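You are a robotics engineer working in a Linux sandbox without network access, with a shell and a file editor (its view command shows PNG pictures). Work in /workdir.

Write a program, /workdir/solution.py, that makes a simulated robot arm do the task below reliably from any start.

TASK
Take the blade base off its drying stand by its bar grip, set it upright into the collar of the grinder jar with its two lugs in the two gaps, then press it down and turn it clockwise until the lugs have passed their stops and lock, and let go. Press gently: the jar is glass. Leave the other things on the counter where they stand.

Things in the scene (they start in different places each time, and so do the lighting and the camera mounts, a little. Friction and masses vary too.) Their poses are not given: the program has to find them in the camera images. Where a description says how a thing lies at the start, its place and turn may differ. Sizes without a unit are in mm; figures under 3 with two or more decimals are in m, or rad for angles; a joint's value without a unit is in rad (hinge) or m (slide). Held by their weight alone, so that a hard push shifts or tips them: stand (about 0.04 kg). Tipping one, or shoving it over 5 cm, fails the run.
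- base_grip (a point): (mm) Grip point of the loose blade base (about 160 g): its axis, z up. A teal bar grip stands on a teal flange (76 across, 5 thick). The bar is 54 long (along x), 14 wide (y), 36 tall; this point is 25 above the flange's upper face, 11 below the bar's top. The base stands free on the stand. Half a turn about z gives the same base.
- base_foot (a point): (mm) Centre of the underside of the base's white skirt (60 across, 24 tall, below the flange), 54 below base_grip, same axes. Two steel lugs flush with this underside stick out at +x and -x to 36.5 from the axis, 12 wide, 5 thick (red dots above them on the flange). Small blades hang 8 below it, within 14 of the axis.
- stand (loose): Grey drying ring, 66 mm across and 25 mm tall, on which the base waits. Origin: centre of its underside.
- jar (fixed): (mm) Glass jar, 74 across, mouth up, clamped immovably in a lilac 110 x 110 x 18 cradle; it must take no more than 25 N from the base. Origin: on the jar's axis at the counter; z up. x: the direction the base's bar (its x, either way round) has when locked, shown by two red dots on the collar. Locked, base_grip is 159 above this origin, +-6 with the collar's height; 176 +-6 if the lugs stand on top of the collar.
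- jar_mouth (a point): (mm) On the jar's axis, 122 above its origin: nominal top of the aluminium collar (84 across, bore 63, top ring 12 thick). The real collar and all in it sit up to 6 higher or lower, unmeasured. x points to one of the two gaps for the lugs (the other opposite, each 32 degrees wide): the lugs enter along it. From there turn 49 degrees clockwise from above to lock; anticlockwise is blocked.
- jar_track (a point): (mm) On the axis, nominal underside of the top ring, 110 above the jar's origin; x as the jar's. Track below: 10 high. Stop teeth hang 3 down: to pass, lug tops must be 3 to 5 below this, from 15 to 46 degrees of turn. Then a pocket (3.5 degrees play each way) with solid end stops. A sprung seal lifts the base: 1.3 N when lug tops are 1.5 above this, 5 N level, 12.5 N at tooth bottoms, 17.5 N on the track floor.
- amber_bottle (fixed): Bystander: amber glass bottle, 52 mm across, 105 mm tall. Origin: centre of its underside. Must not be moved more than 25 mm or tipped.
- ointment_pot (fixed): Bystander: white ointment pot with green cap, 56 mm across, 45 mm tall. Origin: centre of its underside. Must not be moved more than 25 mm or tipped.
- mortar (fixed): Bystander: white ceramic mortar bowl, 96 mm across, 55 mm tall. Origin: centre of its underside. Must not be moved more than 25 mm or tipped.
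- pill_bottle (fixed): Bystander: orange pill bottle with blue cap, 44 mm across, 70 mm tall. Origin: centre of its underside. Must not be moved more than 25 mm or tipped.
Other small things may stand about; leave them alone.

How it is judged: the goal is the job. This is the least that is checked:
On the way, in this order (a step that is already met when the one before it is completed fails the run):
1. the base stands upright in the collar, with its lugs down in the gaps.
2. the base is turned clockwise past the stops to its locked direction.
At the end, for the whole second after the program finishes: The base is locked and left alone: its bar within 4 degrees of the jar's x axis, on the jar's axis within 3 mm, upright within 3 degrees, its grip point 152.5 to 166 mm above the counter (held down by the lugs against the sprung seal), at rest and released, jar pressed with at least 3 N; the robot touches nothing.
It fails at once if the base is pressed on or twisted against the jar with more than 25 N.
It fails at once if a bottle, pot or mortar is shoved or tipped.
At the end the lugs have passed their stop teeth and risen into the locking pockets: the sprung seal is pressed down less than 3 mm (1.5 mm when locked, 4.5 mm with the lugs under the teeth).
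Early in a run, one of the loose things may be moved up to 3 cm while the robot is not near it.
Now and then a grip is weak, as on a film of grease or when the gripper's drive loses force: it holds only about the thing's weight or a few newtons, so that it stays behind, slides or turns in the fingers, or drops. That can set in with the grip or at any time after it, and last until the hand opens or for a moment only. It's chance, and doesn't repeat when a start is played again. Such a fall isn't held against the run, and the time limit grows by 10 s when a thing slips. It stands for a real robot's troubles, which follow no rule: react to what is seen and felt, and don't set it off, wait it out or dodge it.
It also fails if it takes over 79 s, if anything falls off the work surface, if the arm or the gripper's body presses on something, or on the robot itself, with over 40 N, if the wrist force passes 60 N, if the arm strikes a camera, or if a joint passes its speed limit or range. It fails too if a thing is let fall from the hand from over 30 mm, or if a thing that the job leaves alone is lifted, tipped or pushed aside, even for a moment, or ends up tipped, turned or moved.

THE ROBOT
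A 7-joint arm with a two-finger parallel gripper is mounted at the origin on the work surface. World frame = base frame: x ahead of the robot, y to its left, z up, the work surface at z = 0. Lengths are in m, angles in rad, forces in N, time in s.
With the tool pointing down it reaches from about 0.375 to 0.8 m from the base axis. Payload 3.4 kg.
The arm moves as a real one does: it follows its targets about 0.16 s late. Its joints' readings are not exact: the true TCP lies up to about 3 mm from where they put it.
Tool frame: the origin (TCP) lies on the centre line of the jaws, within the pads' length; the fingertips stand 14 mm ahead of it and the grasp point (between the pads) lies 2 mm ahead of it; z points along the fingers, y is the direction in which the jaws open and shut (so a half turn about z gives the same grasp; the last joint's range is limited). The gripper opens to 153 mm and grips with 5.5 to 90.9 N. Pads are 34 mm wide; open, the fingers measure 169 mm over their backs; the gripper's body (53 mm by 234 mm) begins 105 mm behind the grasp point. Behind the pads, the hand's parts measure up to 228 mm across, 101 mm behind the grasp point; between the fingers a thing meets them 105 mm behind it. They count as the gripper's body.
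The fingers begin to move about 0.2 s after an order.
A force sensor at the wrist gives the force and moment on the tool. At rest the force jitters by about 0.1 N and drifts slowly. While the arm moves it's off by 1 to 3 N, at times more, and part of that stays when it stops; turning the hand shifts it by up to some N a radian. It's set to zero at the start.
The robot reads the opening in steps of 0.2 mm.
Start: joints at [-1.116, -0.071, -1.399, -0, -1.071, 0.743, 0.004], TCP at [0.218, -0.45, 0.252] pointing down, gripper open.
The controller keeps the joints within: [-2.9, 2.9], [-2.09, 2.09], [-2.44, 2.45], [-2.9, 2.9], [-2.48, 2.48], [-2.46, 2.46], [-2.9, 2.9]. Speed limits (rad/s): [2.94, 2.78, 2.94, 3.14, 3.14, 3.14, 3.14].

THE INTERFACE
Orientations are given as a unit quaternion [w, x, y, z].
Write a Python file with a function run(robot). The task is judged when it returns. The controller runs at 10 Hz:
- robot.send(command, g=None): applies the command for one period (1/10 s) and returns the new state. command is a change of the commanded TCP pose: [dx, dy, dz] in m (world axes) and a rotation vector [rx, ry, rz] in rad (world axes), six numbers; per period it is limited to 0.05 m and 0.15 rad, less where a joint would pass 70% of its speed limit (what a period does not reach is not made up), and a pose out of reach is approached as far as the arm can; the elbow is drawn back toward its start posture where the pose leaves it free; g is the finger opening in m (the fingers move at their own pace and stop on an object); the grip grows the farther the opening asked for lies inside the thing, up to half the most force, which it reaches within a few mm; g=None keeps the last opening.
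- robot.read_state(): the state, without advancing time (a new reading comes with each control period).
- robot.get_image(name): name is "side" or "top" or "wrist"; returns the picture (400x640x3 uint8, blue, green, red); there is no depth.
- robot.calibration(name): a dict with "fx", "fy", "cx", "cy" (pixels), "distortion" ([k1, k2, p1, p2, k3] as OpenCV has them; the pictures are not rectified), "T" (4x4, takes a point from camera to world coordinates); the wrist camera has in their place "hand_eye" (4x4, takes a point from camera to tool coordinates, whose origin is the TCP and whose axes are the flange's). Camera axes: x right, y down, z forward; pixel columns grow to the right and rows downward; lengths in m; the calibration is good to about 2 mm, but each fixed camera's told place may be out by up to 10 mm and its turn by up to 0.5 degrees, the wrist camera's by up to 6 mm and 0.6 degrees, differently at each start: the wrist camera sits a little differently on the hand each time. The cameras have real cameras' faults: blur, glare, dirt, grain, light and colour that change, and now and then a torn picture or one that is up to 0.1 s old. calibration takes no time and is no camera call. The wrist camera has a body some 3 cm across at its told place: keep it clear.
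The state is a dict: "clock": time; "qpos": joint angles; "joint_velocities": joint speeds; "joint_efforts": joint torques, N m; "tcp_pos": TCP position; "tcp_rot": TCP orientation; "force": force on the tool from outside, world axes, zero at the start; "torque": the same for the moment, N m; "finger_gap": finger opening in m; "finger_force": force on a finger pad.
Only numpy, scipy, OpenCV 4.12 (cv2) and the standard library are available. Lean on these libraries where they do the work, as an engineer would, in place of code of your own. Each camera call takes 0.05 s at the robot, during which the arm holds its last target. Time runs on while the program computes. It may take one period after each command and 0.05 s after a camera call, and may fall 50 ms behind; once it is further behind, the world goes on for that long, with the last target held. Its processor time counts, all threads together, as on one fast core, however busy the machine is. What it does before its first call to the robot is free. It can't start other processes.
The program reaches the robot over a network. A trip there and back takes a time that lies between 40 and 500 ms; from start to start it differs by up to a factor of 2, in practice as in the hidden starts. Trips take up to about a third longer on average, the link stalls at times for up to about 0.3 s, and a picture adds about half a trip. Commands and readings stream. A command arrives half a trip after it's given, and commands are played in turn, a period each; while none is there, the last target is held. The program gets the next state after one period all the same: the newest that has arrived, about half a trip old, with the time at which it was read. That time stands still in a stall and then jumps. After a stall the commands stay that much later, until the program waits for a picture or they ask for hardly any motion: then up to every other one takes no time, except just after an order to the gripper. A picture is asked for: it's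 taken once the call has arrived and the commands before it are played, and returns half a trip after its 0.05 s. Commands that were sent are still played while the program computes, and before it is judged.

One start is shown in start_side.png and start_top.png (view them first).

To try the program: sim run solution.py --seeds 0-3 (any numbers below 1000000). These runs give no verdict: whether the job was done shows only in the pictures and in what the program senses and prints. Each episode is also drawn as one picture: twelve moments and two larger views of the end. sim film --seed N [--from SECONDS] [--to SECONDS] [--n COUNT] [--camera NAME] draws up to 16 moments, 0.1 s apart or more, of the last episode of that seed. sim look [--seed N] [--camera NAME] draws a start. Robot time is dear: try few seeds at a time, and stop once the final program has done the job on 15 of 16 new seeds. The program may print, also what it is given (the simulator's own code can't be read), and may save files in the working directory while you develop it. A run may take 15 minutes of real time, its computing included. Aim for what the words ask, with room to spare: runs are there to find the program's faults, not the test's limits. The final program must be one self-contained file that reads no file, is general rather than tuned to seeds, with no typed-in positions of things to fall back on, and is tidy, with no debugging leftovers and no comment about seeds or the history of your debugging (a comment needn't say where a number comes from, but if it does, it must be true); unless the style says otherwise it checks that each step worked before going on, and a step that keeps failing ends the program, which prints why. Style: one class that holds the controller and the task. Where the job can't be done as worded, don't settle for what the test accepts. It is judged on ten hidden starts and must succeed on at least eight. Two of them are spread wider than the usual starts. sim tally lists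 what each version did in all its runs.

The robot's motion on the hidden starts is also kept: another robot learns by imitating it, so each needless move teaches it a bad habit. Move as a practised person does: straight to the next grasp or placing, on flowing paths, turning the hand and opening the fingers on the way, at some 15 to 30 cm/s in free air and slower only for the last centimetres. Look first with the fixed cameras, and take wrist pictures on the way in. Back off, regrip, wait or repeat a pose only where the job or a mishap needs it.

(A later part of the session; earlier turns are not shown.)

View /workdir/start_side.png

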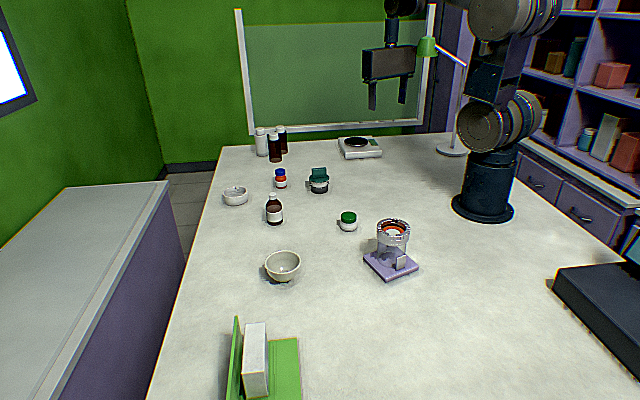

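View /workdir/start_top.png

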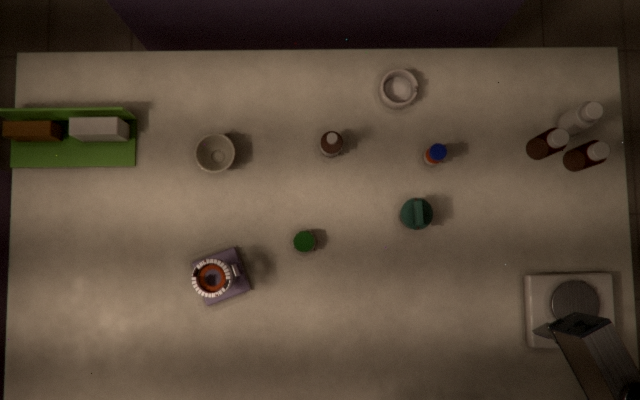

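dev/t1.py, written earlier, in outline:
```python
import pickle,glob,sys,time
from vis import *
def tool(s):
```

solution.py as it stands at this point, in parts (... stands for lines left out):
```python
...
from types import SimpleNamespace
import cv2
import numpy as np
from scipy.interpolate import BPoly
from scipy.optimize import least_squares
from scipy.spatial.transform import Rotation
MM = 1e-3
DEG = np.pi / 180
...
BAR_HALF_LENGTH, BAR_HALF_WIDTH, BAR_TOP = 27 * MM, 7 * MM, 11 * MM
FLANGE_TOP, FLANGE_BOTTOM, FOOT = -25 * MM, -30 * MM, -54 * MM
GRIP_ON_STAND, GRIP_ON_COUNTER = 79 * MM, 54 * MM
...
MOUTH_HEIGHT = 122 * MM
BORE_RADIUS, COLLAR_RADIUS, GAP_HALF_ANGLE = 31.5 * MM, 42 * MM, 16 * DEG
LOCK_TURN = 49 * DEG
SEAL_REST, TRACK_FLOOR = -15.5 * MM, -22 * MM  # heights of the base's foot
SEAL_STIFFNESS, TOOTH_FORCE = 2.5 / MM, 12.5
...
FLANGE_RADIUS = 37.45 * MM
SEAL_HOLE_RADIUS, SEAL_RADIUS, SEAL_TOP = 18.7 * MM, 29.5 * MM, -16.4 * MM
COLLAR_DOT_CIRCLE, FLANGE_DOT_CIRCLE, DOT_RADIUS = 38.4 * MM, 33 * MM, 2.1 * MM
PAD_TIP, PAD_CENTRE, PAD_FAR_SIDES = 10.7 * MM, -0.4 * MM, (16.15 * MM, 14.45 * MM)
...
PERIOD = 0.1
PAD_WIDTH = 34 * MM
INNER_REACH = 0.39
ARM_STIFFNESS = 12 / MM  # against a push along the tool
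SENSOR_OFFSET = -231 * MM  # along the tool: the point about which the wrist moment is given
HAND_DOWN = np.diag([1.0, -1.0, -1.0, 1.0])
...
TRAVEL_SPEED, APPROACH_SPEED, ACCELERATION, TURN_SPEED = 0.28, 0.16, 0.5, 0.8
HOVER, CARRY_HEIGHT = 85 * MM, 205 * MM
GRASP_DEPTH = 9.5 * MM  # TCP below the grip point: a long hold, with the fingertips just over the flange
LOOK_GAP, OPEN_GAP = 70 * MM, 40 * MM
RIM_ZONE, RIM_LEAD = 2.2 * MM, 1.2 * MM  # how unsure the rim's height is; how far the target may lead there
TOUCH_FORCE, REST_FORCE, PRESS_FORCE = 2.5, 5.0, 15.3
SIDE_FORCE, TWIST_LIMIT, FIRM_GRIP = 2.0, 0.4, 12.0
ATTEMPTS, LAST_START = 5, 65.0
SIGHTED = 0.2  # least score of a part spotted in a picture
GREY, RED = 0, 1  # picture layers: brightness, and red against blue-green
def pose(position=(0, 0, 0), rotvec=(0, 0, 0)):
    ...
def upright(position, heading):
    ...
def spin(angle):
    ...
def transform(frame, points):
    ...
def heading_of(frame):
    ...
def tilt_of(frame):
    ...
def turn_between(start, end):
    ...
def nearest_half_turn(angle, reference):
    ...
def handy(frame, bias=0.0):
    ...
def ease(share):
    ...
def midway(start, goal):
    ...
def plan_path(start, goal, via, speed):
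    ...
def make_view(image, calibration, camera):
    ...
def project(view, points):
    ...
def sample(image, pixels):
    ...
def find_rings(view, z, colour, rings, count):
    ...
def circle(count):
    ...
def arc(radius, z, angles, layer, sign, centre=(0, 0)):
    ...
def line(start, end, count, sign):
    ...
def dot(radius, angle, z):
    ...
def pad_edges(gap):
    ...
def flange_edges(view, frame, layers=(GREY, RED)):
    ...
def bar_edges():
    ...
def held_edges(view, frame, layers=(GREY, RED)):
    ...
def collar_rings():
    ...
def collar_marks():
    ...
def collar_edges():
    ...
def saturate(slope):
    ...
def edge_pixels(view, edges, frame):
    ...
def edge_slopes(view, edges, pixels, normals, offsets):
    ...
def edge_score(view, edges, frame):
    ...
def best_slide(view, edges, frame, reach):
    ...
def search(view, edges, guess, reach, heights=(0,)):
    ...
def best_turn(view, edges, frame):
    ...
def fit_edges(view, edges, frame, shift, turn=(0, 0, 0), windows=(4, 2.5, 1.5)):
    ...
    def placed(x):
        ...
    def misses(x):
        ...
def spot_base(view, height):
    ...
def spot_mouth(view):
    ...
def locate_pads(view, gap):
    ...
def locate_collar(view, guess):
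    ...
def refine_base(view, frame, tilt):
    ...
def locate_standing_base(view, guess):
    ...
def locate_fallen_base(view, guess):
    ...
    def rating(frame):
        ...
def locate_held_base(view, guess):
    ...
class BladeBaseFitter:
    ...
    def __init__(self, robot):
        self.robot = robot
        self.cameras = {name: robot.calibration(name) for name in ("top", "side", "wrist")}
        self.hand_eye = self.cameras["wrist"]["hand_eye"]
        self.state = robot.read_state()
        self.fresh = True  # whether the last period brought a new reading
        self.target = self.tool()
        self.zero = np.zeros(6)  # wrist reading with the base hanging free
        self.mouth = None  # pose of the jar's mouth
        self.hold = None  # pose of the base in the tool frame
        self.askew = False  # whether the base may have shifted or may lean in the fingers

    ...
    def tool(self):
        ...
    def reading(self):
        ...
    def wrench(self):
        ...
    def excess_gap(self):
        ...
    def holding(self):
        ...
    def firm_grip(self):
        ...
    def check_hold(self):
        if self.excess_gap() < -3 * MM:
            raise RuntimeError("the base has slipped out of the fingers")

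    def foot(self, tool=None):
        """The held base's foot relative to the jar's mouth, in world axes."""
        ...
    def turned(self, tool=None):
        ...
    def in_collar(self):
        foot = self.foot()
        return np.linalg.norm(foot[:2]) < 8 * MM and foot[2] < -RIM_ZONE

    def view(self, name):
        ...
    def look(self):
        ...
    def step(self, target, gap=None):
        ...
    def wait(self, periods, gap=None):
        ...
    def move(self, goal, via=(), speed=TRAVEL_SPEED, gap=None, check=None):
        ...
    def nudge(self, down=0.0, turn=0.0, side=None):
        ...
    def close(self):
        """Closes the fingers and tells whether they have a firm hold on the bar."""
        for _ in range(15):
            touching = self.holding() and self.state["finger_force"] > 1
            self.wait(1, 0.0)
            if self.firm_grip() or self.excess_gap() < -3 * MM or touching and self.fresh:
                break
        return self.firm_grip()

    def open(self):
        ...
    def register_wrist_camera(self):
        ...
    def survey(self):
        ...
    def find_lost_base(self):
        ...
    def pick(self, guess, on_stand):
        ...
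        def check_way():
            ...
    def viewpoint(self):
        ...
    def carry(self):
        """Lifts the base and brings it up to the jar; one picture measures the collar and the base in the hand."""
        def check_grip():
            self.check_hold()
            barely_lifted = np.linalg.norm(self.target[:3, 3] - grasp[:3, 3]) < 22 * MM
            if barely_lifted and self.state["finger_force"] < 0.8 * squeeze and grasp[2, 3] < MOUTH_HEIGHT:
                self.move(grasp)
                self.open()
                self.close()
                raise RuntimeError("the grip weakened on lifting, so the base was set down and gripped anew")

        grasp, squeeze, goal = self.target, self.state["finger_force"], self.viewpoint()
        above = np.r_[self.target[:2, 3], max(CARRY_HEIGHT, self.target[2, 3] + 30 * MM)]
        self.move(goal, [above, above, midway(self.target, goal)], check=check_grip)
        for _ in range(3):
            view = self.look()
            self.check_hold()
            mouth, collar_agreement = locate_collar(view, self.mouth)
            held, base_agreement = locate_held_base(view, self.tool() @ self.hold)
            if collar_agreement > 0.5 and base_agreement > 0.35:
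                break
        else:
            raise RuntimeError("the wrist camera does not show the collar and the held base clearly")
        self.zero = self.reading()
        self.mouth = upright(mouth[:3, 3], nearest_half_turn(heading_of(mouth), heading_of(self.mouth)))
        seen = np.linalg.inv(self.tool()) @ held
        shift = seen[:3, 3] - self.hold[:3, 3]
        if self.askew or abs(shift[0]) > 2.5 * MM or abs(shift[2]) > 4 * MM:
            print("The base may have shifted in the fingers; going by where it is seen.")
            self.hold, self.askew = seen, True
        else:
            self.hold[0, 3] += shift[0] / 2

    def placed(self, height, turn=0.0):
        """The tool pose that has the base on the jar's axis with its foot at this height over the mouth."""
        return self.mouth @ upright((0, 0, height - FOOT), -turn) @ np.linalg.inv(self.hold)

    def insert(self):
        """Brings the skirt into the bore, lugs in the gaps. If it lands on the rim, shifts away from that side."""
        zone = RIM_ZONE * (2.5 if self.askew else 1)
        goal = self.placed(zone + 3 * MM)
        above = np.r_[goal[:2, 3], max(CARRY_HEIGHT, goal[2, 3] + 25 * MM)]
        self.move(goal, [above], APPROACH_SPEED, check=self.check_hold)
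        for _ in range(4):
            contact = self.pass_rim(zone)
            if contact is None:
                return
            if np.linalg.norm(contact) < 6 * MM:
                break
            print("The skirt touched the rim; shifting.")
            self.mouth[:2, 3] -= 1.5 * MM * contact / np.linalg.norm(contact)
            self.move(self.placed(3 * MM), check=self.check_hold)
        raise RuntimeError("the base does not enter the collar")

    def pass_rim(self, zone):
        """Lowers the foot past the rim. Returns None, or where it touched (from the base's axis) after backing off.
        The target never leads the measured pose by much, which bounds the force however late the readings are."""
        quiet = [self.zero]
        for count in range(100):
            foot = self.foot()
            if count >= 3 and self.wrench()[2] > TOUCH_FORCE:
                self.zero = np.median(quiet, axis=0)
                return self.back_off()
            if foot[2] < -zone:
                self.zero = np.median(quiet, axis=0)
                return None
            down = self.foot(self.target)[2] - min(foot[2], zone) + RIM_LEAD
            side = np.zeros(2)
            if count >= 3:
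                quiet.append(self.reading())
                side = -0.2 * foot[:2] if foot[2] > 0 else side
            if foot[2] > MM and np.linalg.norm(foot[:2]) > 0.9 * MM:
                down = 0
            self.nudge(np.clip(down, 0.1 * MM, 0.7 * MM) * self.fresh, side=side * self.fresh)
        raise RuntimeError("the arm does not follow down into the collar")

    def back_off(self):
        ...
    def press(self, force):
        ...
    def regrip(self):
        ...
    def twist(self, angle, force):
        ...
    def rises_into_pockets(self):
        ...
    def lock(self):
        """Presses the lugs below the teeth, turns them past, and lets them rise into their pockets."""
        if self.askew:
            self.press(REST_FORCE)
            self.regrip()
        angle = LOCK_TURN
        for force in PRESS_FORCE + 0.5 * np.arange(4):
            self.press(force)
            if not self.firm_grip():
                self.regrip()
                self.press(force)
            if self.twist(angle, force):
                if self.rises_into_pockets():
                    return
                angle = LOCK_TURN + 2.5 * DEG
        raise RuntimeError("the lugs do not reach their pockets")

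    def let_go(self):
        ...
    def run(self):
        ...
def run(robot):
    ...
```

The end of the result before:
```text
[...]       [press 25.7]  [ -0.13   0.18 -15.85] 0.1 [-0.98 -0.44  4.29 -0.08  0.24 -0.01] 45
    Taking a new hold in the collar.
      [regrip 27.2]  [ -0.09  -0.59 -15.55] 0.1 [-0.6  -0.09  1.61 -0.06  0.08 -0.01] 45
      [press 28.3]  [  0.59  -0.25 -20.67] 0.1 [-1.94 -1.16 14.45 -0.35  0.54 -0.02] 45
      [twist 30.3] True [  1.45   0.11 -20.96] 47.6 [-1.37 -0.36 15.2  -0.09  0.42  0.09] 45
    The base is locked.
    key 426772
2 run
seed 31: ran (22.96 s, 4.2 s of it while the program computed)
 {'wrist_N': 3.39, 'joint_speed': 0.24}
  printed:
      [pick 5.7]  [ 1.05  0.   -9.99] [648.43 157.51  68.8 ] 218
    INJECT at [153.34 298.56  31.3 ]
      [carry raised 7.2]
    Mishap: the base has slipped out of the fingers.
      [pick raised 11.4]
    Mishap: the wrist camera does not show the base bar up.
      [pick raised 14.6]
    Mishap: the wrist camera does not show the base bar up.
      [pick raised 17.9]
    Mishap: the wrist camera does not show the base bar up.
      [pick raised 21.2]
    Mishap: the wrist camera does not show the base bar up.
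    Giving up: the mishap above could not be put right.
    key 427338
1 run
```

```bash
cd /workdir/dev; cat > t16.py <<'E'
import sys; sys.path.insert(0,'/workdir')
from t1 import tool,crop,pickle,glob,time
from solution import *
np.set_printoptions(precision=2,suppress=True,linewidth=200)
d=pickle.load(open('/workdir/data/r_448909.pkl','rb'));c=d['cal']['wrist']; sh=d['shots']
F,a=locate_pads(make_view(sh[0][1],c,c['hand_eye']),.153); H=np.linalg.inv(F)@c['hand_eye']; print(F[:3,3]/MM,a)
v=make_view(sh[2][1],c,tool(sh[2][2])@H); g,_=spot_base(v,.079); B,a=refine_base(v,g,0); print(B[:3,3]/MM,a); o=[crop(v,flange_edges(v,B),B,90,3)]
T=tool(sh[3][2]); v=make_view(sh[3][1],c,T@H); Hd,a=locate_held_base(v,T@pose((0.0007,0,-.0095))@HAND_DOWN); print((np.linalg.inv(T)@Hd)[:3,3]/MM,a)
J,a=locate_collar(v,pose((.5495,-.068,.122))); print(J[:3,3]/MM,heading_of(J)/DEG,a,sh[3][2]['joint_velocities'])
cv2.imwrite('/workdir/pics/m.png',np.hstack(o+[crop(v,held_edges(v,Hd),Hd,90,3),crop(v,collar_edges(),J,90,3)]))
for c,g,s in d['log']:
    if 10<s['clock']<15.7: print(round(s['clock'],2),s['tcp_pos']/MM,s['force'],s['torque'],round(s['finger_force']),round(s['finger_gap']/MM,1))
E
python3 t16.py
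```

View /workdir/pics/m.png

```text
[-0.56 -0.72  4.5 ] 1.0
[592.71 180.17  79.84] 0.7847222222222222
[ 1.39 -0.04 -8.63] 0.8018867924528302
[549.55 -68.27 125.08] 42.05885429669518 0.8911917098445595 [-0.   -0.01 -0.01  0.    0.   -0.   -0.  ]
10.02 [551.12 -67.53 173.4 ] [ 0.67  0.59 -1.64] [ 0.04 -0.03 -0.02] 45 13.9
10.12 [550.82 -67.41 172.4 ] [ 0.68  0.71 -2.04] [ 0.05 -0.04 -0.02] 45 13.9
10.22 [550.51 -67.33 171.4 ] [ 0.77  0.74 -2.31] [ 0.02 -0.01 -0.03] 45 13.9
10.32 [550.25 -67.3  170.56] [ 0.88  0.79 -2.18] [ 0.05 -0.04 -0.03] 45 13.9
10.42 [550.07 -67.28 170.1 ] [ 0.82  0.75 -2.12] [ 0.04 -0.03 -0.03] 45 13.9
10.52 [550.15 -67.29 169.96] [ 0.89  0.79 -2.06] [ 0.04 -0.04 -0.03] 45 13.9
10.62 [550.3  -67.3  169.69] [ 0.85  0.79 -1.97] [ 0.04 -0.05 -0.03] 45 13.9
10.72 [550.29 -67.3  169.29] [ 0.81  0.78 -2.02] [ 0.03 -0.04 -0.02] 45 13.9
10.82 [550.31 -67.27 169.07] [ 0.67  0.88 -2.  ] [ 0.03 -0.03 -0.03] 45 13.9
10.92 [550.39 -67.28 168.91] [ 0.67  0.54 -1.88] [-0.03  0.01 -0.03] 45 13.9
11.02 [550.42 -67.29 168.54] [ 0.7   0.42 -1.87] [-0.06  0.01 -0.03] 45 13.9
11.12 [550.39 -67.28 168.13] [ 0.67  0.53 -1.96] [-0.03 -0.01 -0.02] 45 13.9
11.22 [550.38 -67.28 167.85] [ 0.77  0.59 -2.07] [-0.01 -0.   -0.03] 45 13.9
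11.32 [550.41 -67.28 167.58] [ 0.49  0.43 -1.91] [-0.04 -0.   -0.02] 45 13.9
11.42 [550.4  -67.29 167.21] [ 0.6   0.45 -2.08] [-0.03 -0.01 -0.02] 45 13.9
11.52 [550.38 -67.28 166.84] [ 0.72  0.65 -2.05] [-0.01 -0.01 -0.02] 45 13.9
11.62 [550.38 -67.28 166.55] [ 0.73  0.49 -2.13] [-0.01 -0.01 -0.03] 45 13.9
11.72 [550.43 -67.32 166.22] [ 0.78  0.66 -2.  ] [ 0.02 -0.03 -0.03] 45 13.9
11.82 [550.49 -67.39 165.63] [ 0.78  0.77 -2.11] [ 0.03 -0.03 -0.03] 45 13.9
11.92 [550.48 -67.43 164.64] [ 0.65  0.88 -2.13] [ 0.04 -0.04 -0.02] 45 13.9
12.02 [550.42 -67.45 163.23] [ 0.64  0.85 -1.81] [ 0.03 -0.03 -0.03] 45 13.9
12.12 [550.33 -67.45 161.61] [ 0.48  0.98 -2.12] [ 0.04 -0.04 -0.02] 45 13.9
12.22 [550.29 -67.45 159.98] [ 0.81  0.95 -2.12] [ 0.05 -0.04 -0.03] 45 13.9
12.32 [550.32 -67.45 158.42] [ 0.63  0.82 -2.09] [ 0.04 -0.03 -0.03] 45 13.9
12.42 [550.36 -67.46 156.9 ] [ 0.66  0.93 -0.02] [ 0.07  0.05 -0.03] 45 13.9
12.52 [550.39 -67.46 155.62] [0.16 1.45 3.22] [ 0.12  0.26 -0.05] 45 13.9
12.62 [550.42 -67.46 154.35] [-0.52  1.84  6.1 ] [ 0.16  0.49 -0.06] 45 13.9
12.72 [550.44 -67.46 153.06] [-0.88  2.38  9.02] [ 0.22  0.61 -0.07] 45 13.9
12.82 [550.46 -67.46 152.28] [-0.92  2.58 10.71] [ 0.24  0.71 -0.08] 45 13.9
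12.92 [550.47 -67.46 151.94] [-1.24  2.73 11.4 ] [ 0.26  0.81 -0.08] 45 13.9
13.02 [550.48 -67.46 151.77] [-1.43  2.47 11.79] [ 0.22  0.87 -0.08] 45 13.9
13.12 [550.48 -67.46 151.64] [-1.59  2.46 12.04] [ 0.23  0.89 -0.08] 45 13.9
13.22 [550.48 -67.46 151.54] [-1.6   2.48 12.19] [ 0.24  0.9  -0.09] 45 13.9
13.32 [550.48 -67.46 151.44] [-1.66  2.46 12.48] [ 0.24  0.91 -0.07] 45 13.9
13.42 [550.48 -67.46 151.34] [-1.65  2.41 12.77] [ 0.25  0.91 -0.07] 45 13.9
13.52 [550.51 -67.47 151.24] [-1.72  2.12 13.  ] [ 0.1   0.89 -0.06] 45 13.9
13.62 [550.65 -67.52 151.2 ] [-1.32 -0.27 13.02] [-0.47  0.86 -0.01] 45 13.9
13.72 [550.83 -67.62 151.21] [-1.57 -1.05 13.11] [-0.72  0.8   0.07] 45 13.9
13.82 [550.88 -67.73 151.22] [-1.16 -1.29 13.06] [-0.79  0.79  0.09] 45 13.9
13.92 [550.92 -67.84 151.23] [-0.9  -1.69 13.09] [-0.83  0.78  0.09] 45 13.9
14.02 [550.95 -67.93 151.23] [-1.01 -1.6  12.73] [-0.85  0.77  0.09] 45 13.9
14.12 [551.16 -67.95 151.08] [ 0.65  0.78 -0.74] [ 0.04 -0.02 -0.02] 0 14.8
14.22 [550.83 -67.91 150.04] [0.23 0.29 0.  ] [ 0.02 -0.02 -0.02] 0 16.3
14.32 [550.83 -67.91 149.66] [1.21 0.   0.46] [-0.07 -0.1  -0.05] 0 16.5
14.42 [550.78 -67.9  149.61] [ 0.87  0.55 -0.1 ] [ 0.03 -0.03 -0.02] 0 16.5
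14.52 [550.74 -67.9  149.56] [ 0.78  0.51 -0.04] [ 0.04 -0.03 -0.02] 0 16.5
14.62 [550.74 -67.82 149.55] [ 0.65  0.64 -0.2 ] [ 0.03 -0.03 -0.02] 0 16.5
14.72 [550.71 -67.8  149.52] [ 0.79  0.67 -0.07] [ 0.04 -0.04 -0.03] 0 16.5
14.82 [550.41 -67.76 149.17] [0.85 0.8  0.08] [ 0.04 -0.04 -0.03] 0 16.5
14.92 [549.98 -67.7  148.26] [0.88 0.77 0.06] [ 0.04 -0.04 -0.03] 0 16.5
15.02 [549.85 -67.69 146.83] [0.06 0.81 3.48] [-0.    0.14 -0.02] 2 16.5
15.12 [549.86 -67.69 145.56] [-1.08  0.8   6.82] [ 0.03  0.38 -0.02] 3 16.5
15.22 [549.87 -67.68 144.39] [-1.41  0.76  9.57] [ 0.06  0.51 -0.02] 5 16.5
15.32 [549.87 -67.69 143.52] [-1.68  0.97 11.54] [ 0.08  0.62 -0.03] 6 16.5
15.42 [549.88 -67.69 143.1 ] [-2.12  0.9  12.4 ] [ 0.09  0.71 -0.03] 6 16.5
15.52 [549.88 -67.69 142.94] [-2.28  0.95 12.81] [ 0.1   0.76 -0.02] 6 16.5
15.62 [549.88 -67.69 142.84] [-2.34  1.08 13.15] [ 0.12  0.79 -0.03] 7 16.5
```

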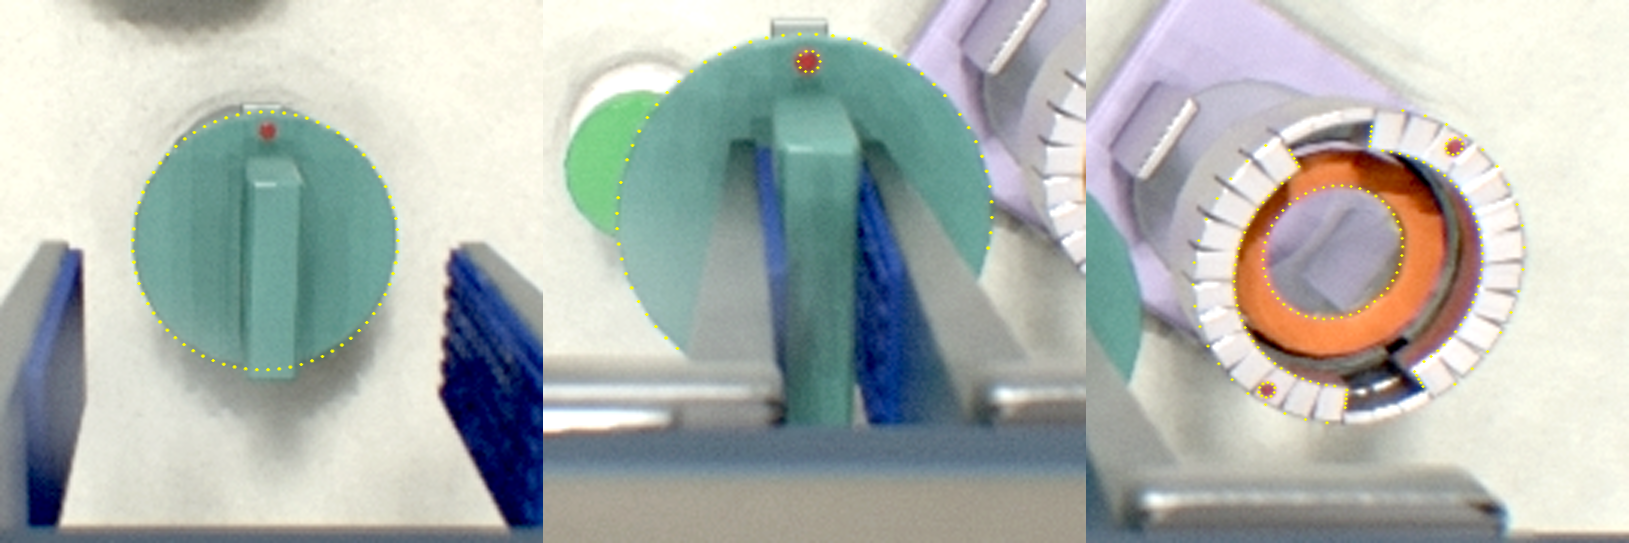

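```bash
cd /workdir; python3 - <<'E'
import sys; sys.path.insert(0,'dev')
from t1 import *
d=pickle.load(open('/workdir/data/r_448909.pkl','rb'))
print([(round(s['clock'],1),round(s['finger_force'],1),round(s['force'][2],1).item()) for c,g,s in d['log'] if 7.3<s['clock']<10.1])
E
sim film --seed 47 --from 7.6 --to 16 --n 8 --camera wrist
```

View /workdir/pics/part_2_47.png

```text
[(7.3, 45.4, -2.3), (7.4, 45.4, -2.1), (7.5, 45.4, -2.3), (7.6, 45.4, -2.1), (8.0, 45.4, -2.1), (8.1, 45.4, -2.2), (8.2, 45.4, -2.2), (8.3, 45.4, -2.1), (8.4, 45.4, -1.9), (8.5, 45.4, -2.5), (8.6, 45.4, -1.9), (8.7, 45.4, -1.6), (8.8, 45.4, -1.8), (8.9, 45.4, -2.3), (9.0, 45.4, -2.4), (9.1, 45.4, -2.6), (9.2, 45.4, -2.7), (9.3, 45.4, -2.0), (9.4, 45.4, -2.3), (9.5, 45.4, -2.1), (9.6, 45.4, -2.1), (9.7, 45.4, -2.2), (9.8, 45.4, -2.3), (9.9, 18.3, -2.2), (10.0, 45.4, -1.6)]
picture: /workdir/pics/part_2_47.png
```

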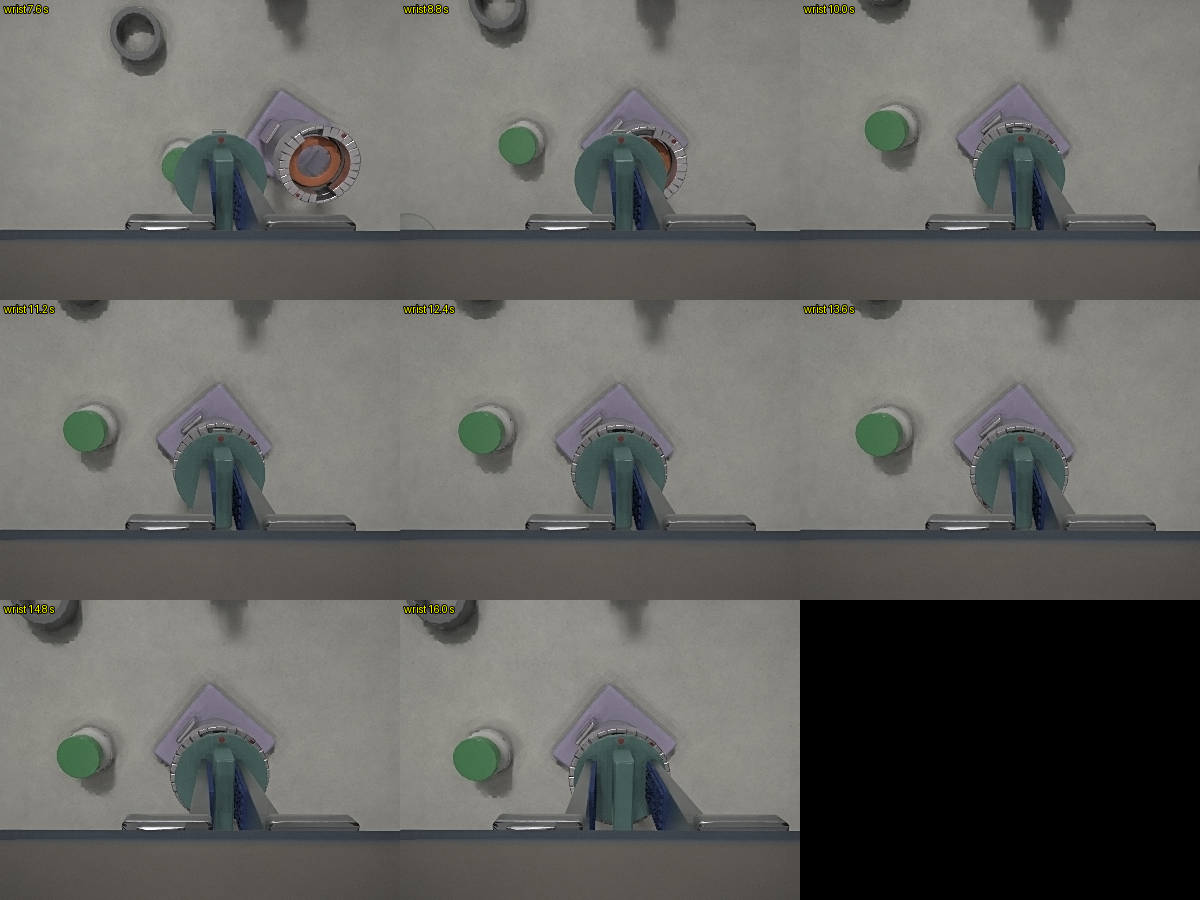

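```bash
cd /workdir; python3 - <<'E'
s=open('solution.py').read()
def rep(a,b):
    global s
    assert s.count(a)==1,(s.count(a),a); s=s.replace(a,b)
rep('''        self.askew = False  # whether the base may have shifted or may lean in the fingers
''','''        self.squeeze = 0.0  # finger force at the last check
        self.wavered = False  # whether the finger force has dropped since the hold was last known
        self.askew = False  # whether the base may have shifted or may lean in the fingers
''')
rep('''            raise RuntimeError("the base has slipped out of the fingers")
''','''            raise RuntimeError("the base has slipped out of the fingers")
        self.wavered |= self.state["finger_force"] < 0.8 * self.squeeze
        self.squeeze = self.state["finger_force"]
''')
rep('''                break
        return self.firm_grip()
''','''                break
        self.squeeze, self.wavered = self.state["finger_force"], False
        return self.firm_grip()
''')
rep('''            if barely_lifted and self.state["finger_force"] < 0.8 * squeeze and grasp[2, 3] < MOUTH_HEIGHT:''','''            if self.wavered and barely_lifted and grasp[2, 3] < MOUTH_HEIGHT:''')
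rep('''grasp, squeeze, goal = self.target, self.state["finger_force"], self.viewpoint()''','''grasp, goal = self.target, self.viewpoint()''')
rep("self.target[2, 3] + 30 * MM)]","self.target[2, 3] + 50 * MM)]")
rep("if self.askew or abs(shift[0])","if self.askew or self.wavered or abs(shift[0])")
rep("self.hold, self.askew = seen, True","self.hold, self.askew, self.wavered = seen, True, False")
rep('''        zone = RIM_ZONE * (2.5 if self.askew else 1)
        goal = self.placed(zone + 3 * MM)
''','''        goal = self.placed(self.rim_zone() + 3 * MM)
''')
rep("self.pass_rim(zone)","self.pass_rim()"); rep("def pass_rim(self, zone):","def pass_rim(self):")
rep("            foot = self.foot()\n            if count","            foot, zone = self.foot(), self.rim_zone()\n            if count")
rep("if np.linalg.norm(contact) < 6 * MM:\n                break","if self.wavered or np.linalg.norm(contact) < 6 * MM:\n                break  # the hold is in doubt, or no side is to blame: it takes a new look")
rep('''    def insert(self):''','''    def rim_zone(self):
        """How far from its expected height the foot may meet the rim."""
        return RIM_ZONE * (2.5 if self.askew or self.wavered else 1)

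    def insert(self):''')
rep("        if self.askew:\n            self.press(REST","        if self.askew or self.wavered:\n            self.press(REST")
open('solution.py','w').write(s)
E
sed -n '/^class /,$p' solution.py; awk 'length>120' solution.py; python3 -m pyflakes solution.py 2>&1 | head
```

```text
class BladeBaseFitter:
    """The controller and the task. A step that goes wrong raises RuntimeError, and run() picks up from there."""

    def __init__(self, robot):
        self.robot = robot
        self.cameras = {name: robot.calibration(name) for name in ("top", "side", "wrist")}
        self.hand_eye = self.cameras["wrist"]["hand_eye"]
        self.state = robot.read_state()
        self.fresh = True  # whether the last period brought a new reading
        self.target = self.tool()
        self.zero = np.zeros(6)  # wrist reading with the base hanging free
        self.mouth = None  # pose of the jar's mouth
        self.hold = None  # pose of the base in the tool frame
        self.squeeze = 0.0  # finger force at the last check
        self.wavered = False  # whether the finger force has dropped since the hold was last known
        self.askew = False  # whether the base may have shifted or may lean in the fingers

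    # ------------------------------------------------------------ sensing

    def tool(self):
        return pose(self.state["tcp_pos"], Rotation.from_quat(self.state["tcp_rot"], scalar_first=True).as_rotvec())

    def reading(self):
        return np.r_[self.state["force"], self.state["torque"]]

    def wrench(self):
        return self.reading() - self.zero

    def excess_gap(self):
        return self.state["finger_gap"] - 2 * BAR_HALF_WIDTH

    def holding(self):
        return -3 * MM < self.excess_gap() < 8 * MM

    def firm_grip(self):
        return abs(self.excess_gap()) < MM and self.state["finger_force"] > FIRM_GRIP

    def check_hold(self):
        if self.excess_gap() < -3 * MM:
            raise RuntimeError("the base has slipped out of the fingers")
        self.wavered |= self.state["finger_force"] < 0.8 * self.squeeze
        self.squeeze = self.state["finger_force"]

    def foot(self, tool=None):
        """The held base's foot relative to the jar's mouth, in world axes."""
        tool = self.tool() if tool is None else tool
        return transform(tool @ self.hold, (0, 0, FOOT)) - self.mouth[:3, 3]

    def turned(self, tool=None):
        """How far the hand has turned clockwise from the gaps."""
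        tool = self.tool() if tool is None else tool
        return nearest_half_turn(heading_of(self.mouth) - heading_of(tool @ self.hold), LOCK_TURN / 2)

    def in_collar(self):
        foot = self.foot()
        return np.linalg.norm(foot[:2]) < 8 * MM and foot[2] < -RIM_ZONE

    def view(self, name):
        image = self.robot.get_image(name)
        self.state = self.robot.read_state()
        camera = self.tool() @ self.hand_eye if name == "wrist" else self.cameras[name]["T"]
        return make_view(image, self.cameras[name], camera)

    def look(self):
        """A wrist picture with the arm at rest. Targets count from the measured pose again, which cancels sag."""
        self.wait(3)
        view = self.view("wrist")
        self.target = self.tool()
        return view

    # ------------------------------------------------------------ moving

    def step(self, target, gap=None):
        clock = self.state["clock"]
        self.state = self.robot.send(np.r_[target[:3, 3] - self.target[:3, 3], turn_between(self.target, target)], gap)
        self.target = target
        self.fresh = self.state["clock"] > clock

    def wait(self, periods, gap=None):
        for _ in range(periods):
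            self.step(self.target, gap)

    def move(self, goal, via=(), speed=TRAVEL_SPEED, gap=None, check=None):
        for target in plan_path(self.target, goal, via, speed):
            self.step(target, gap)
            if check:
                check()

    def nudge(self, down=0.0, turn=0.0, side=None):
        """One small move of the held base: down, clockwise about its axis, and sideways.
        Unless told otherwise it gives way to side forces."""
        if side is None:
            force = self.wrench()[:2]
            side = force * (1 - SIDE_FORCE / max(np.linalg.norm(force), SIDE_FORCE)) * 0.03 * MM * self.fresh
        pivot = transform(self.target @ self.hold, (0, 0, FOOT))
        self.step(upright(pivot + (*side, -down), -turn) @ pose(-pivot) @ self.target)
        self.check_hold()

    def close(self):
        """Closes the fingers and tells whether they have a firm hold on the bar."""
        for _ in range(15):
            touching = self.holding() and self.state["finger_force"] > 1
            self.wait(1, 0.0)
            if self.firm_grip() or self.excess_gap() < -3 * MM or touching and self.fresh:
                break
        self.squeeze, self.wavered = self.state["finger_force"], False
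        return self.firm_grip()

    def open(self):
        for _ in range(15):
            self.wait(1, OPEN_GAP)
            if self.state["finger_gap"] > OPEN_GAP / 2:
                return
        raise RuntimeError("the fingers do not open")

    # ------------------------------------------------------------ finding things

    def register_wrist_camera(self):
        """Corrects the wrist camera's told mount by where it sees the finger pads."""
        for _ in range(3):
            view = make_view(self.robot.get_image("wrist"), self.cameras["wrist"], self.hand_eye)
            pads, agreement = locate_pads(view, self.state["finger_gap"])
            if agreement > 0.7:
                self.hand_eye = np.linalg.inv(pads) @ self.hand_eye
                return
        print("The finger pads are not clear in the wrist picture; going on with the camera's told mount.")

    def survey(self):
        """Finds the jar and the base from above; returns the base's pose."""
        for _ in range(4):
            view = self.view("top")
            (base, base_score), (mouth, mouth_score) = spot_base(view, GRIP_ON_STAND), spot_mouth(view)
            if min(base_score, mouth_score) > SIGHTED:
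                mouth, _ = fit_edges(view, collar_rings(), mouth, (3, 3, 0), windows=(2, 1.5))
                self.mouth = handy(best_turn(view, collar_marks(), mouth), LOCK_TURN / 2)
                base, _ = fit_edges(view, flange_edges(view, base), base, (3, 3, 0), windows=(2, 1.5))
                return best_turn(view, bar_edges(), base)
        raise RuntimeError("the top camera does not show both the base and the jar")

    def find_lost_base(self):
        """Rough pose of a base that has left the hand: on the collar, or else on the counter or the stand."""
        if np.linalg.norm(self.target[:2, 3] - self.mouth[:2, 3]) < 60 * MM:
            self.move(upright((*self.target[:2, 3], CARRY_HEIGHT + 55 * MM), heading_of(self.target)) @ HAND_DOWN,
                      gap=LOOK_GAP)
        self.wait(3, LOOK_GAP)
        sightings = []
        for name in ("wrist", "top", "side"):
            view = self.look() if name == "wrist" else self.view(name)
            base, score = spot_base(view, self.mouth[2, 3] + SEAL_REST - FOOT)
            if np.linalg.norm(base[:2, 3] - self.mouth[:2, 3]) > 35 * MM:
                base, score = spot_base(view, GRIP_ON_COUNTER)
            sightings.append((score, base))
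            if score > 2 * SIGHTED:
                break
        score, base = max(sightings, key=lambda sighting: sighting[0])
        if score < SIGHTED:
            raise RuntimeError("no camera shows the base")
        return upright(base[:3, 3], heading_of(self.target))

    # ------------------------------------------------------------ steps of the task

    def pick(self, guess, on_stand):
        """Comes in over the base, measures it, and takes it by the bar."""
        hover = handy(guess) @ HAND_DOWN
        hover[2, 3] = max(guess[2, 3], GRIP_ON_STAND) + HOVER
        self.move(hover, [midway(self.target, hover)], gap=LOOK_GAP)
        for _ in range(2):
            base, agreement = (locate_standing_base if on_stand else locate_fallen_base)(self.look(), guess)
            if agreement > 0.35 and tilt_of(base) < 38 * DEG:
                break
        else:
            raise RuntimeError("the wrist camera does not show the base bar up")
        base = base @ spin(np.pi) if base[:3, 0] @ hover[:3, 0] < 0 else base
        if np.linalg.norm(turn_between(hover, base @ HAND_DOWN)) > 35 * DEG:
            base = handy(base)
            self.move(base @ pose((0, 0, HOVER)) @ HAND_DOWN)

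        def check_way():
            if np.linalg.norm(self.state["force"] - free) > 10:
                self.move(hover)
                raise RuntimeError("the hand met something on its way to the bar")

        free = self.state["force"]
        self.move(base @ pose((0, 0, -GRASP_DEPTH)) @ HAND_DOWN, transform(base, [(0, 0, 50 * MM), (0, 0, 25 * MM)]),
                  APPROACH_SPEED, OPEN_GAP, check_way)
        self.wait(1)
        if not self.close():
            self.open()
            if not self.close():
                self.open()
                self.move(hover)
                raise RuntimeError("the fingers get no firm hold on the bar")
        grip = transform(np.linalg.inv(self.tool()), base[:3, 3])
        self.hold = pose((grip[0], 0, grip[2])) @ HAND_DOWN
        self.askew = tilt_of(base) > 0.1 * DEG or base[2, 3] > MOUTH_HEIGHT

    def viewpoint(self):
        """The pose, nearest to the straight way to the jar, from which the collar shows beside the held base."""
        here, mouth = self.target[:2, 3], self.mouth[:2, 3]
        hidden, clear = np.array((21 * MM, -4 * MM, 0)), 100 * MM  # tool frame: the spot behind the base
        options = []
        for heading in np.linspace(heading_of(self.mouth), heading_of(self.target), 5):
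            for bearing in np.arange(-75, 76, 15) * DEG:
                ahead = transform(spin(heading) @ HAND_DOWN, hidden - clear * spin(bearing)[:3, 0])[:2]
                spot = mouth - ahead
                cost = (np.linalg.norm(spot - here) + np.linalg.norm(ahead)
                        + 0.03 * abs(heading - heading_of(self.mouth))
                        + 10 * max(0, INNER_REACH - np.linalg.norm(spot)))
                options.append((cost, upright((*spot, CARRY_HEIGHT), heading) @ HAND_DOWN))
        return min(options, key=lambda option: option[0])[1]

    def carry(self):
        """Lifts the base and brings it up to the jar; one picture measures the collar and the base in the hand."""
        def check_grip():
            self.check_hold()
            barely_lifted = np.linalg.norm(self.target[:3, 3] - grasp[:3, 3]) < 22 * MM
            if self.wavered and barely_lifted and grasp[2, 3] < MOUTH_HEIGHT:
                self.move(grasp)
                self.open()
                self.close()
                raise RuntimeError("the grip weakened on lifting, so the base was set down and gripped anew")

        grasp, goal = self.target, self.viewpoint()
        above = np.r_[self.target[:2, 3], max(CARRY_HEIGHT, self.target[2, 3] + 50 * MM)]
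        self.move(goal, [above, above, midway(self.target, goal)], check=check_grip)
        for _ in range(3):
            view = self.look()
            self.check_hold()
            mouth, collar_agreement = locate_collar(view, self.mouth)
            held, base_agreement = locate_held_base(view, self.tool() @ self.hold)
            if collar_agreement > 0.5 and base_agreement > 0.35:
                break
        else:
            raise RuntimeError("the wrist camera does not show the collar and the held base clearly")
        self.zero = self.reading()
        self.mouth = upright(mouth[:3, 3], nearest_half_turn(heading_of(mouth), heading_of(self.mouth)))
        seen = np.linalg.inv(self.tool()) @ held
        shift = seen[:3, 3] - self.hold[:3, 3]
        if self.askew or self.wavered or abs(shift[0]) > 2.5 * MM or abs(shift[2]) > 4 * MM:
            print("The base may have shifted in the fingers; going by where it is seen.")
            self.hold, self.askew, self.wavered = seen, True, False
        else:
            self.hold[0, 3] += shift[0] / 2

    def placed(self, height, turn=0.0):
        """The tool pose that has the base on the jar's axis with its foot at this height over the mouth."""
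        return self.mouth @ upright((0, 0, height - FOOT), -turn) @ np.linalg.inv(self.hold)

    def rim_zone(self):
        """How far from its expected height the foot may meet the rim."""
        return RIM_ZONE * (2.5 if self.askew or self.wavered else 1)

    def insert(self):
        """Brings the skirt into the bore, lugs in the gaps. If it lands on the rim, shifts away from that side."""
        goal = self.placed(self.rim_zone() + 3 * MM)
        above = np.r_[goal[:2, 3], max(CARRY_HEIGHT, goal[2, 3] + 25 * MM)]
        self.move(goal, [above], APPROACH_SPEED, check=self.check_hold)
        for _ in range(4):
            contact = self.pass_rim()
            if contact is None:
                return
            if self.wavered or np.linalg.norm(contact) < 6 * MM:
                break  # the hold is in doubt, or no side is to blame: it takes a new look
            print("The skirt touched the rim; shifting.")
            self.mouth[:2, 3] -= 1.5 * MM * contact / np.linalg.norm(contact)
            self.move(self.placed(3 * MM), check=self.check_hold)
        raise RuntimeError("the base does not enter the collar")

    def pass_rim(self):
        """Lowers the foot past the rim. Returns None, or where it touched (from the base's axis) after backing off.
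        The target never leads the measured pose by much, which bounds the force however late the readings are."""
        quiet = [self.zero]
        for count in range(100):
            foot, zone = self.foot(), self.rim_zone()
            if count >= 3 and self.wrench()[2] > TOUCH_FORCE:
                self.zero = np.median(quiet, axis=0)
                return self.back_off()
            if foot[2] < -zone:
                self.zero = np.median(quiet, axis=0)
                return None
            down = self.foot(self.target)[2] - min(foot[2], zone) + RIM_LEAD
            side = np.zeros(2)
            if count >= 3:
                quiet.append(self.reading())
                side = -0.2 * foot[:2] if foot[2] > 0 else side
            if foot[2] > MM and np.linalg.norm(foot[:2]) > 0.9 * MM:
                down = 0
            self.nudge(np.clip(down, 0.1 * MM, 0.7 * MM) * self.fresh, side=side * self.fresh)
        raise RuntimeError("the arm does not follow down into the collar")

    def back_off(self):
        """Lifts off the rim, and works out from the wrist moment where the base touched it."""
        wrenches = [self.wrench()]
        self.mouth[2, 3] += self.foot()[2]
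        for target in plan_path(self.target, pose((0, 0, 4 * MM)) @ self.target, (), APPROACH_SPEED):
            self.step(target)
            wrenches.append(self.wrench())
        for _ in range(3):
            self.wait(1)
            wrenches.append(self.wrench())
        fx, fy, fz, mx, my, _ = max(wrenches, key=lambda wrench: wrench[2])
        offset = transform(self.tool(), (0, 0, SENSOR_OFFSET)) - self.mouth[:3, 3] - self.foot()
        return np.array((-my - offset[2] * fx, mx - offset[2] * fy)) / fz + offset[:2]

    def press(self, force):
        """Presses the seal with this force. The depth is predicted from pose and force read at the same instant,
        so late readings cause no overshoot."""
        lowest = self.mouth[2, 3] + TRACK_FLOOR - FOOT - GRASP_DEPTH - 8 * MM
        give, down = force / ARM_STIFFNESS, 0.3 * MM
        for _ in range(80):
            short = force - self.wrench()[2]
            if abs(short) < 1 and abs(down) < 0.25 * MM:
                return
            if self.target[2, 3] < lowest:
                break
            if abs(short) < 4 and abs(down) < 0.15 * MM:
                give += 0.08 * MM * short * self.fresh
            goal = self.state["tcp_pos"][2] - short / SEAL_STIFFNESS - give
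            down = np.clip(0.6 * (self.target[2, 3] - goal), -0.5 * MM, min(max(down, 0) + 0.4 * MM, 1.6 * MM))
            self.nudge(down)
        raise RuntimeError("the seal does not push back as it should")

    def regrip(self):
        """Takes a new, square hold while the collar carries the base."""
        print("Taking a new hold in the collar.")
        pried = np.arctan(max(self.excess_gap(), 0) / PAD_WIDTH)
        turn = self.turned() - pried
        self.open()
        self.hold, self.askew = pose((0, 0, -GRASP_DEPTH)) @ HAND_DOWN, False
        goal = self.placed(SEAL_REST, turn)
        goal[2, 3] = min(goal[2, 3], self.target[2, 3])
        self.move(goal, speed=0.06)
        self.wait(1)
        self.close()
        self.check_hold()

    def twist(self, angle, force):
        """Turns the pressed base clockwise to this angle. Stops if the press or the grip fails or the lugs catch."""
        remaining = angle - self.turned(self.target)
        count = 4 + int(16 * abs(remaining) / LOCK_TURN)
        shares = np.r_[np.diff(ease(np.linspace(0, 1, count + 1))), np.zeros(10)]
        for share in shares:
            self.nudge(0.04 * MM * np.clip(force - self.wrench()[2], -2, 2) * self.fresh, remaining * share)
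            wrench = self.wrench()
            caught = abs(wrench[5]) > TWIST_LIMIT
            if caught or wrench[2] < TOOTH_FORCE or not self.firm_grip():
                print("The turn was stopped: " + ("the lugs caught." if caught else "the grip gave."))
                back = self.turned() - self.turned(self.target) - (2 * DEG if caught else 0)
                self.nudge(turn=max(back, -0.14))
                self.wait(3)
                return caught and self.turned() > LOCK_TURN - 2 * DEG
            if share == 0 and self.turned() > angle - 1.5 * DEG:
                return True
        return False

    def rises_into_pockets(self):
        """Eases the press. In the pockets the base follows the hand up on the seal; under the teeth it cannot."""
        height, force = self.state["tcp_pos"][2], self.wrench()[2]
        for _ in range(8):
            if self.wrench()[2] > REST_FORCE + 2:
                self.nudge(-0.58 * MM)
        self.wait(1)
        return (self.state["tcp_pos"][2] - height) * SEAL_STIFFNESS > 0.75 * (force - self.wrench()[2])

    def lock(self):
        """Presses the lugs below the teeth, turns them past, and lets them rise into their pockets."""
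        if self.askew or self.wavered:
            self.press(REST_FORCE)
            self.regrip()
        angle = LOCK_TURN
        for force in PRESS_FORCE + 0.5 * np.arange(4):
            self.press(force)
            if not self.firm_grip():
                self.regrip()
                self.press(force)
            if self.twist(angle, force):
                if self.rises_into_pockets():
                    return
                angle = LOCK_TURN + 2.5 * DEG
        raise RuntimeError("the lugs do not reach their pockets")

    def let_go(self):
        self.open()
        self.move(pose((0, 0, 60 * MM)) @ self.target)

    def run(self):
        self.register_wrist_camera()
        untouched = True
        for _ in range(ATTEMPTS):
            try:
                if not self.holding():
                    on_stand, untouched = untouched, False
                    self.pick(self.survey() if on_stand else self.find_lost_base(), on_stand)
                if not self.in_collar():
                    self.carry()
                    self.insert()
                self.lock()
                self.let_go()
                print("The base is locked.")
                return
            except RuntimeError as mishap:
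                print(f"Mishap: {mishap}.")
                untouched = self.mouth is None
            if self.state["clock"] > LAST_START:
                break
        print("Giving up: the mishap above could not be put right.")


def run(robot):
    BladeBaseFitter(robot).run()
```

```bash
cd /workdir; python3 - <<'E'
s=open('solution.py').read()
a='''                self.nudge(-0.58 * MM)
        self.wait(1)
'''
b='''                self.nudge(-0.58 * MM)
        for _ in range(8):
            if force - self.wrench()[2] < REST_FORCE:
                self.wait(1)
'''
assert a in s; open('solution.py','w').write(s.replace(a,b))
E
cd dev; python3 - <<'E'
import sys; sys.path.insert(0,'/workdir')
from t1 import tool,pickle
from solution import *
d=pickle.load(open('/workdir/data/r_448909.pkl','rb'))
for im in (np.zeros((400,640,3),np.uint8),np.full((400,640,3),255,np.uint8),np.random.randint(0,255,(400,640,3),np.uint8)):
  for n in ('top','side','wrist'):
    c=d['cal'][n]; v=make_view(im,c,c['T'] if n!='wrist' else tool(d['shots'][2][2])@c['hand_eye'])
    g=pose((.59,.18,.079))
    print(n,spot_base(v,.054)[1],spot_base(v,.16)[1],spot_mouth(v)[1],*([locate_standing_base(v,g)[1],locate_fallen_base(v,g)[1],locate_collar(v,g)[1],locate_held_base(v,g)[1],locate_pads(make_view(im,c,c['hand_eye']),.153)[1]] if n=='wrist' else []))
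E
cd ..; sim run solution.py --seeds 100-107 | sed 's/  peaks.*limit)://'
```

```text
top 0.0 0.0 0.0
side 0.0 0.0 0.0
wrist 0.0 0.0 0.0 0.0 0 0.0 0.0 0.0
top 0.0 0.0 0.0
side 0.0 0.0 0.0
wrist 0.0 0.0 0.0 0.0 0 0.0 0.0 0.0
top 0.17985766804097922 0.18170045857247494 0.2140993371964584
side 0.29909764824980867 0.2946555256755211 0.36026613626911996
wrist 0.12393196137168923 0.11099512019703414 0.12647326378177007 0.4791666666666667 0 0.5958549222797928 0.4716981132075472 0.5735294117647058
seed 100: ran (17.63 s, 0.18 s of it while the program computed)
 {'wrist_N': 13.86, 'joint_speed': 0.27}
  printed:
    The base is locked.
seed 101: ran (17.98 s, 0.18 s of it while the program computed)
 {'wrist_N': 13.73, 'joint_speed': 0.21}
  printed:
    The base is locked.
seed 102: ran (18.09 s, 0.18 s of it while the program computed)
 {'wrist_N': 13.99, 'joint_speed': 0.2}
  printed:
    The base is locked.
seed 103: ran (18.76 s, 0.17 s of it while the program computed)
 {'wrist_N': 14.19, 'joint_speed': 0.2}
  printed:
    The base is locked.
seed 104: ran (18.8 s, 0.16 s of it while the program computed)
 {'wrist_N': 14.51, 'joint_speed': 0.29}
  printed:
    The base is locked.
seed 105: ran (18.22 s, 0.18 s of it while the program computed)
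 {'wrist_N': 14.45, 'joint_speed': 0.2}
  printed:
    The base is locked.
seed 106: ran (19.11 s, 0.18 s of it while the program computed)
 {'wrist_N': 14.18, 'joint_speed': 0.2}
  printed:
    The base is locked.
seed 107: ran (20.2 s, 0.17 s of it while the program computed)
 {'wrist_N': 13.57, 'joint_speed': 0.42}
  printed:
    The base is locked.
seed 100 drawn, picture: /workdir/pics/film_81_100.png
seed 101 drawn, picture: /workdir/pics/film_81_101.png
seed 102 drawn, picture: /workdir/pics/film_81_102.png
seed 103 drawn, picture: /workdir/pics/film_81_103.png
seed 104 drawn, picture: /workdir/pics/film_81_104.png
seed 105 drawn, picture: /workdir/pics/film_81_105.png
seed 106 drawn, picture: /workdir/pics/film_81_106.png
seed 107 drawn, picture: /workdir/pics/film_81_107.png
8 run
```

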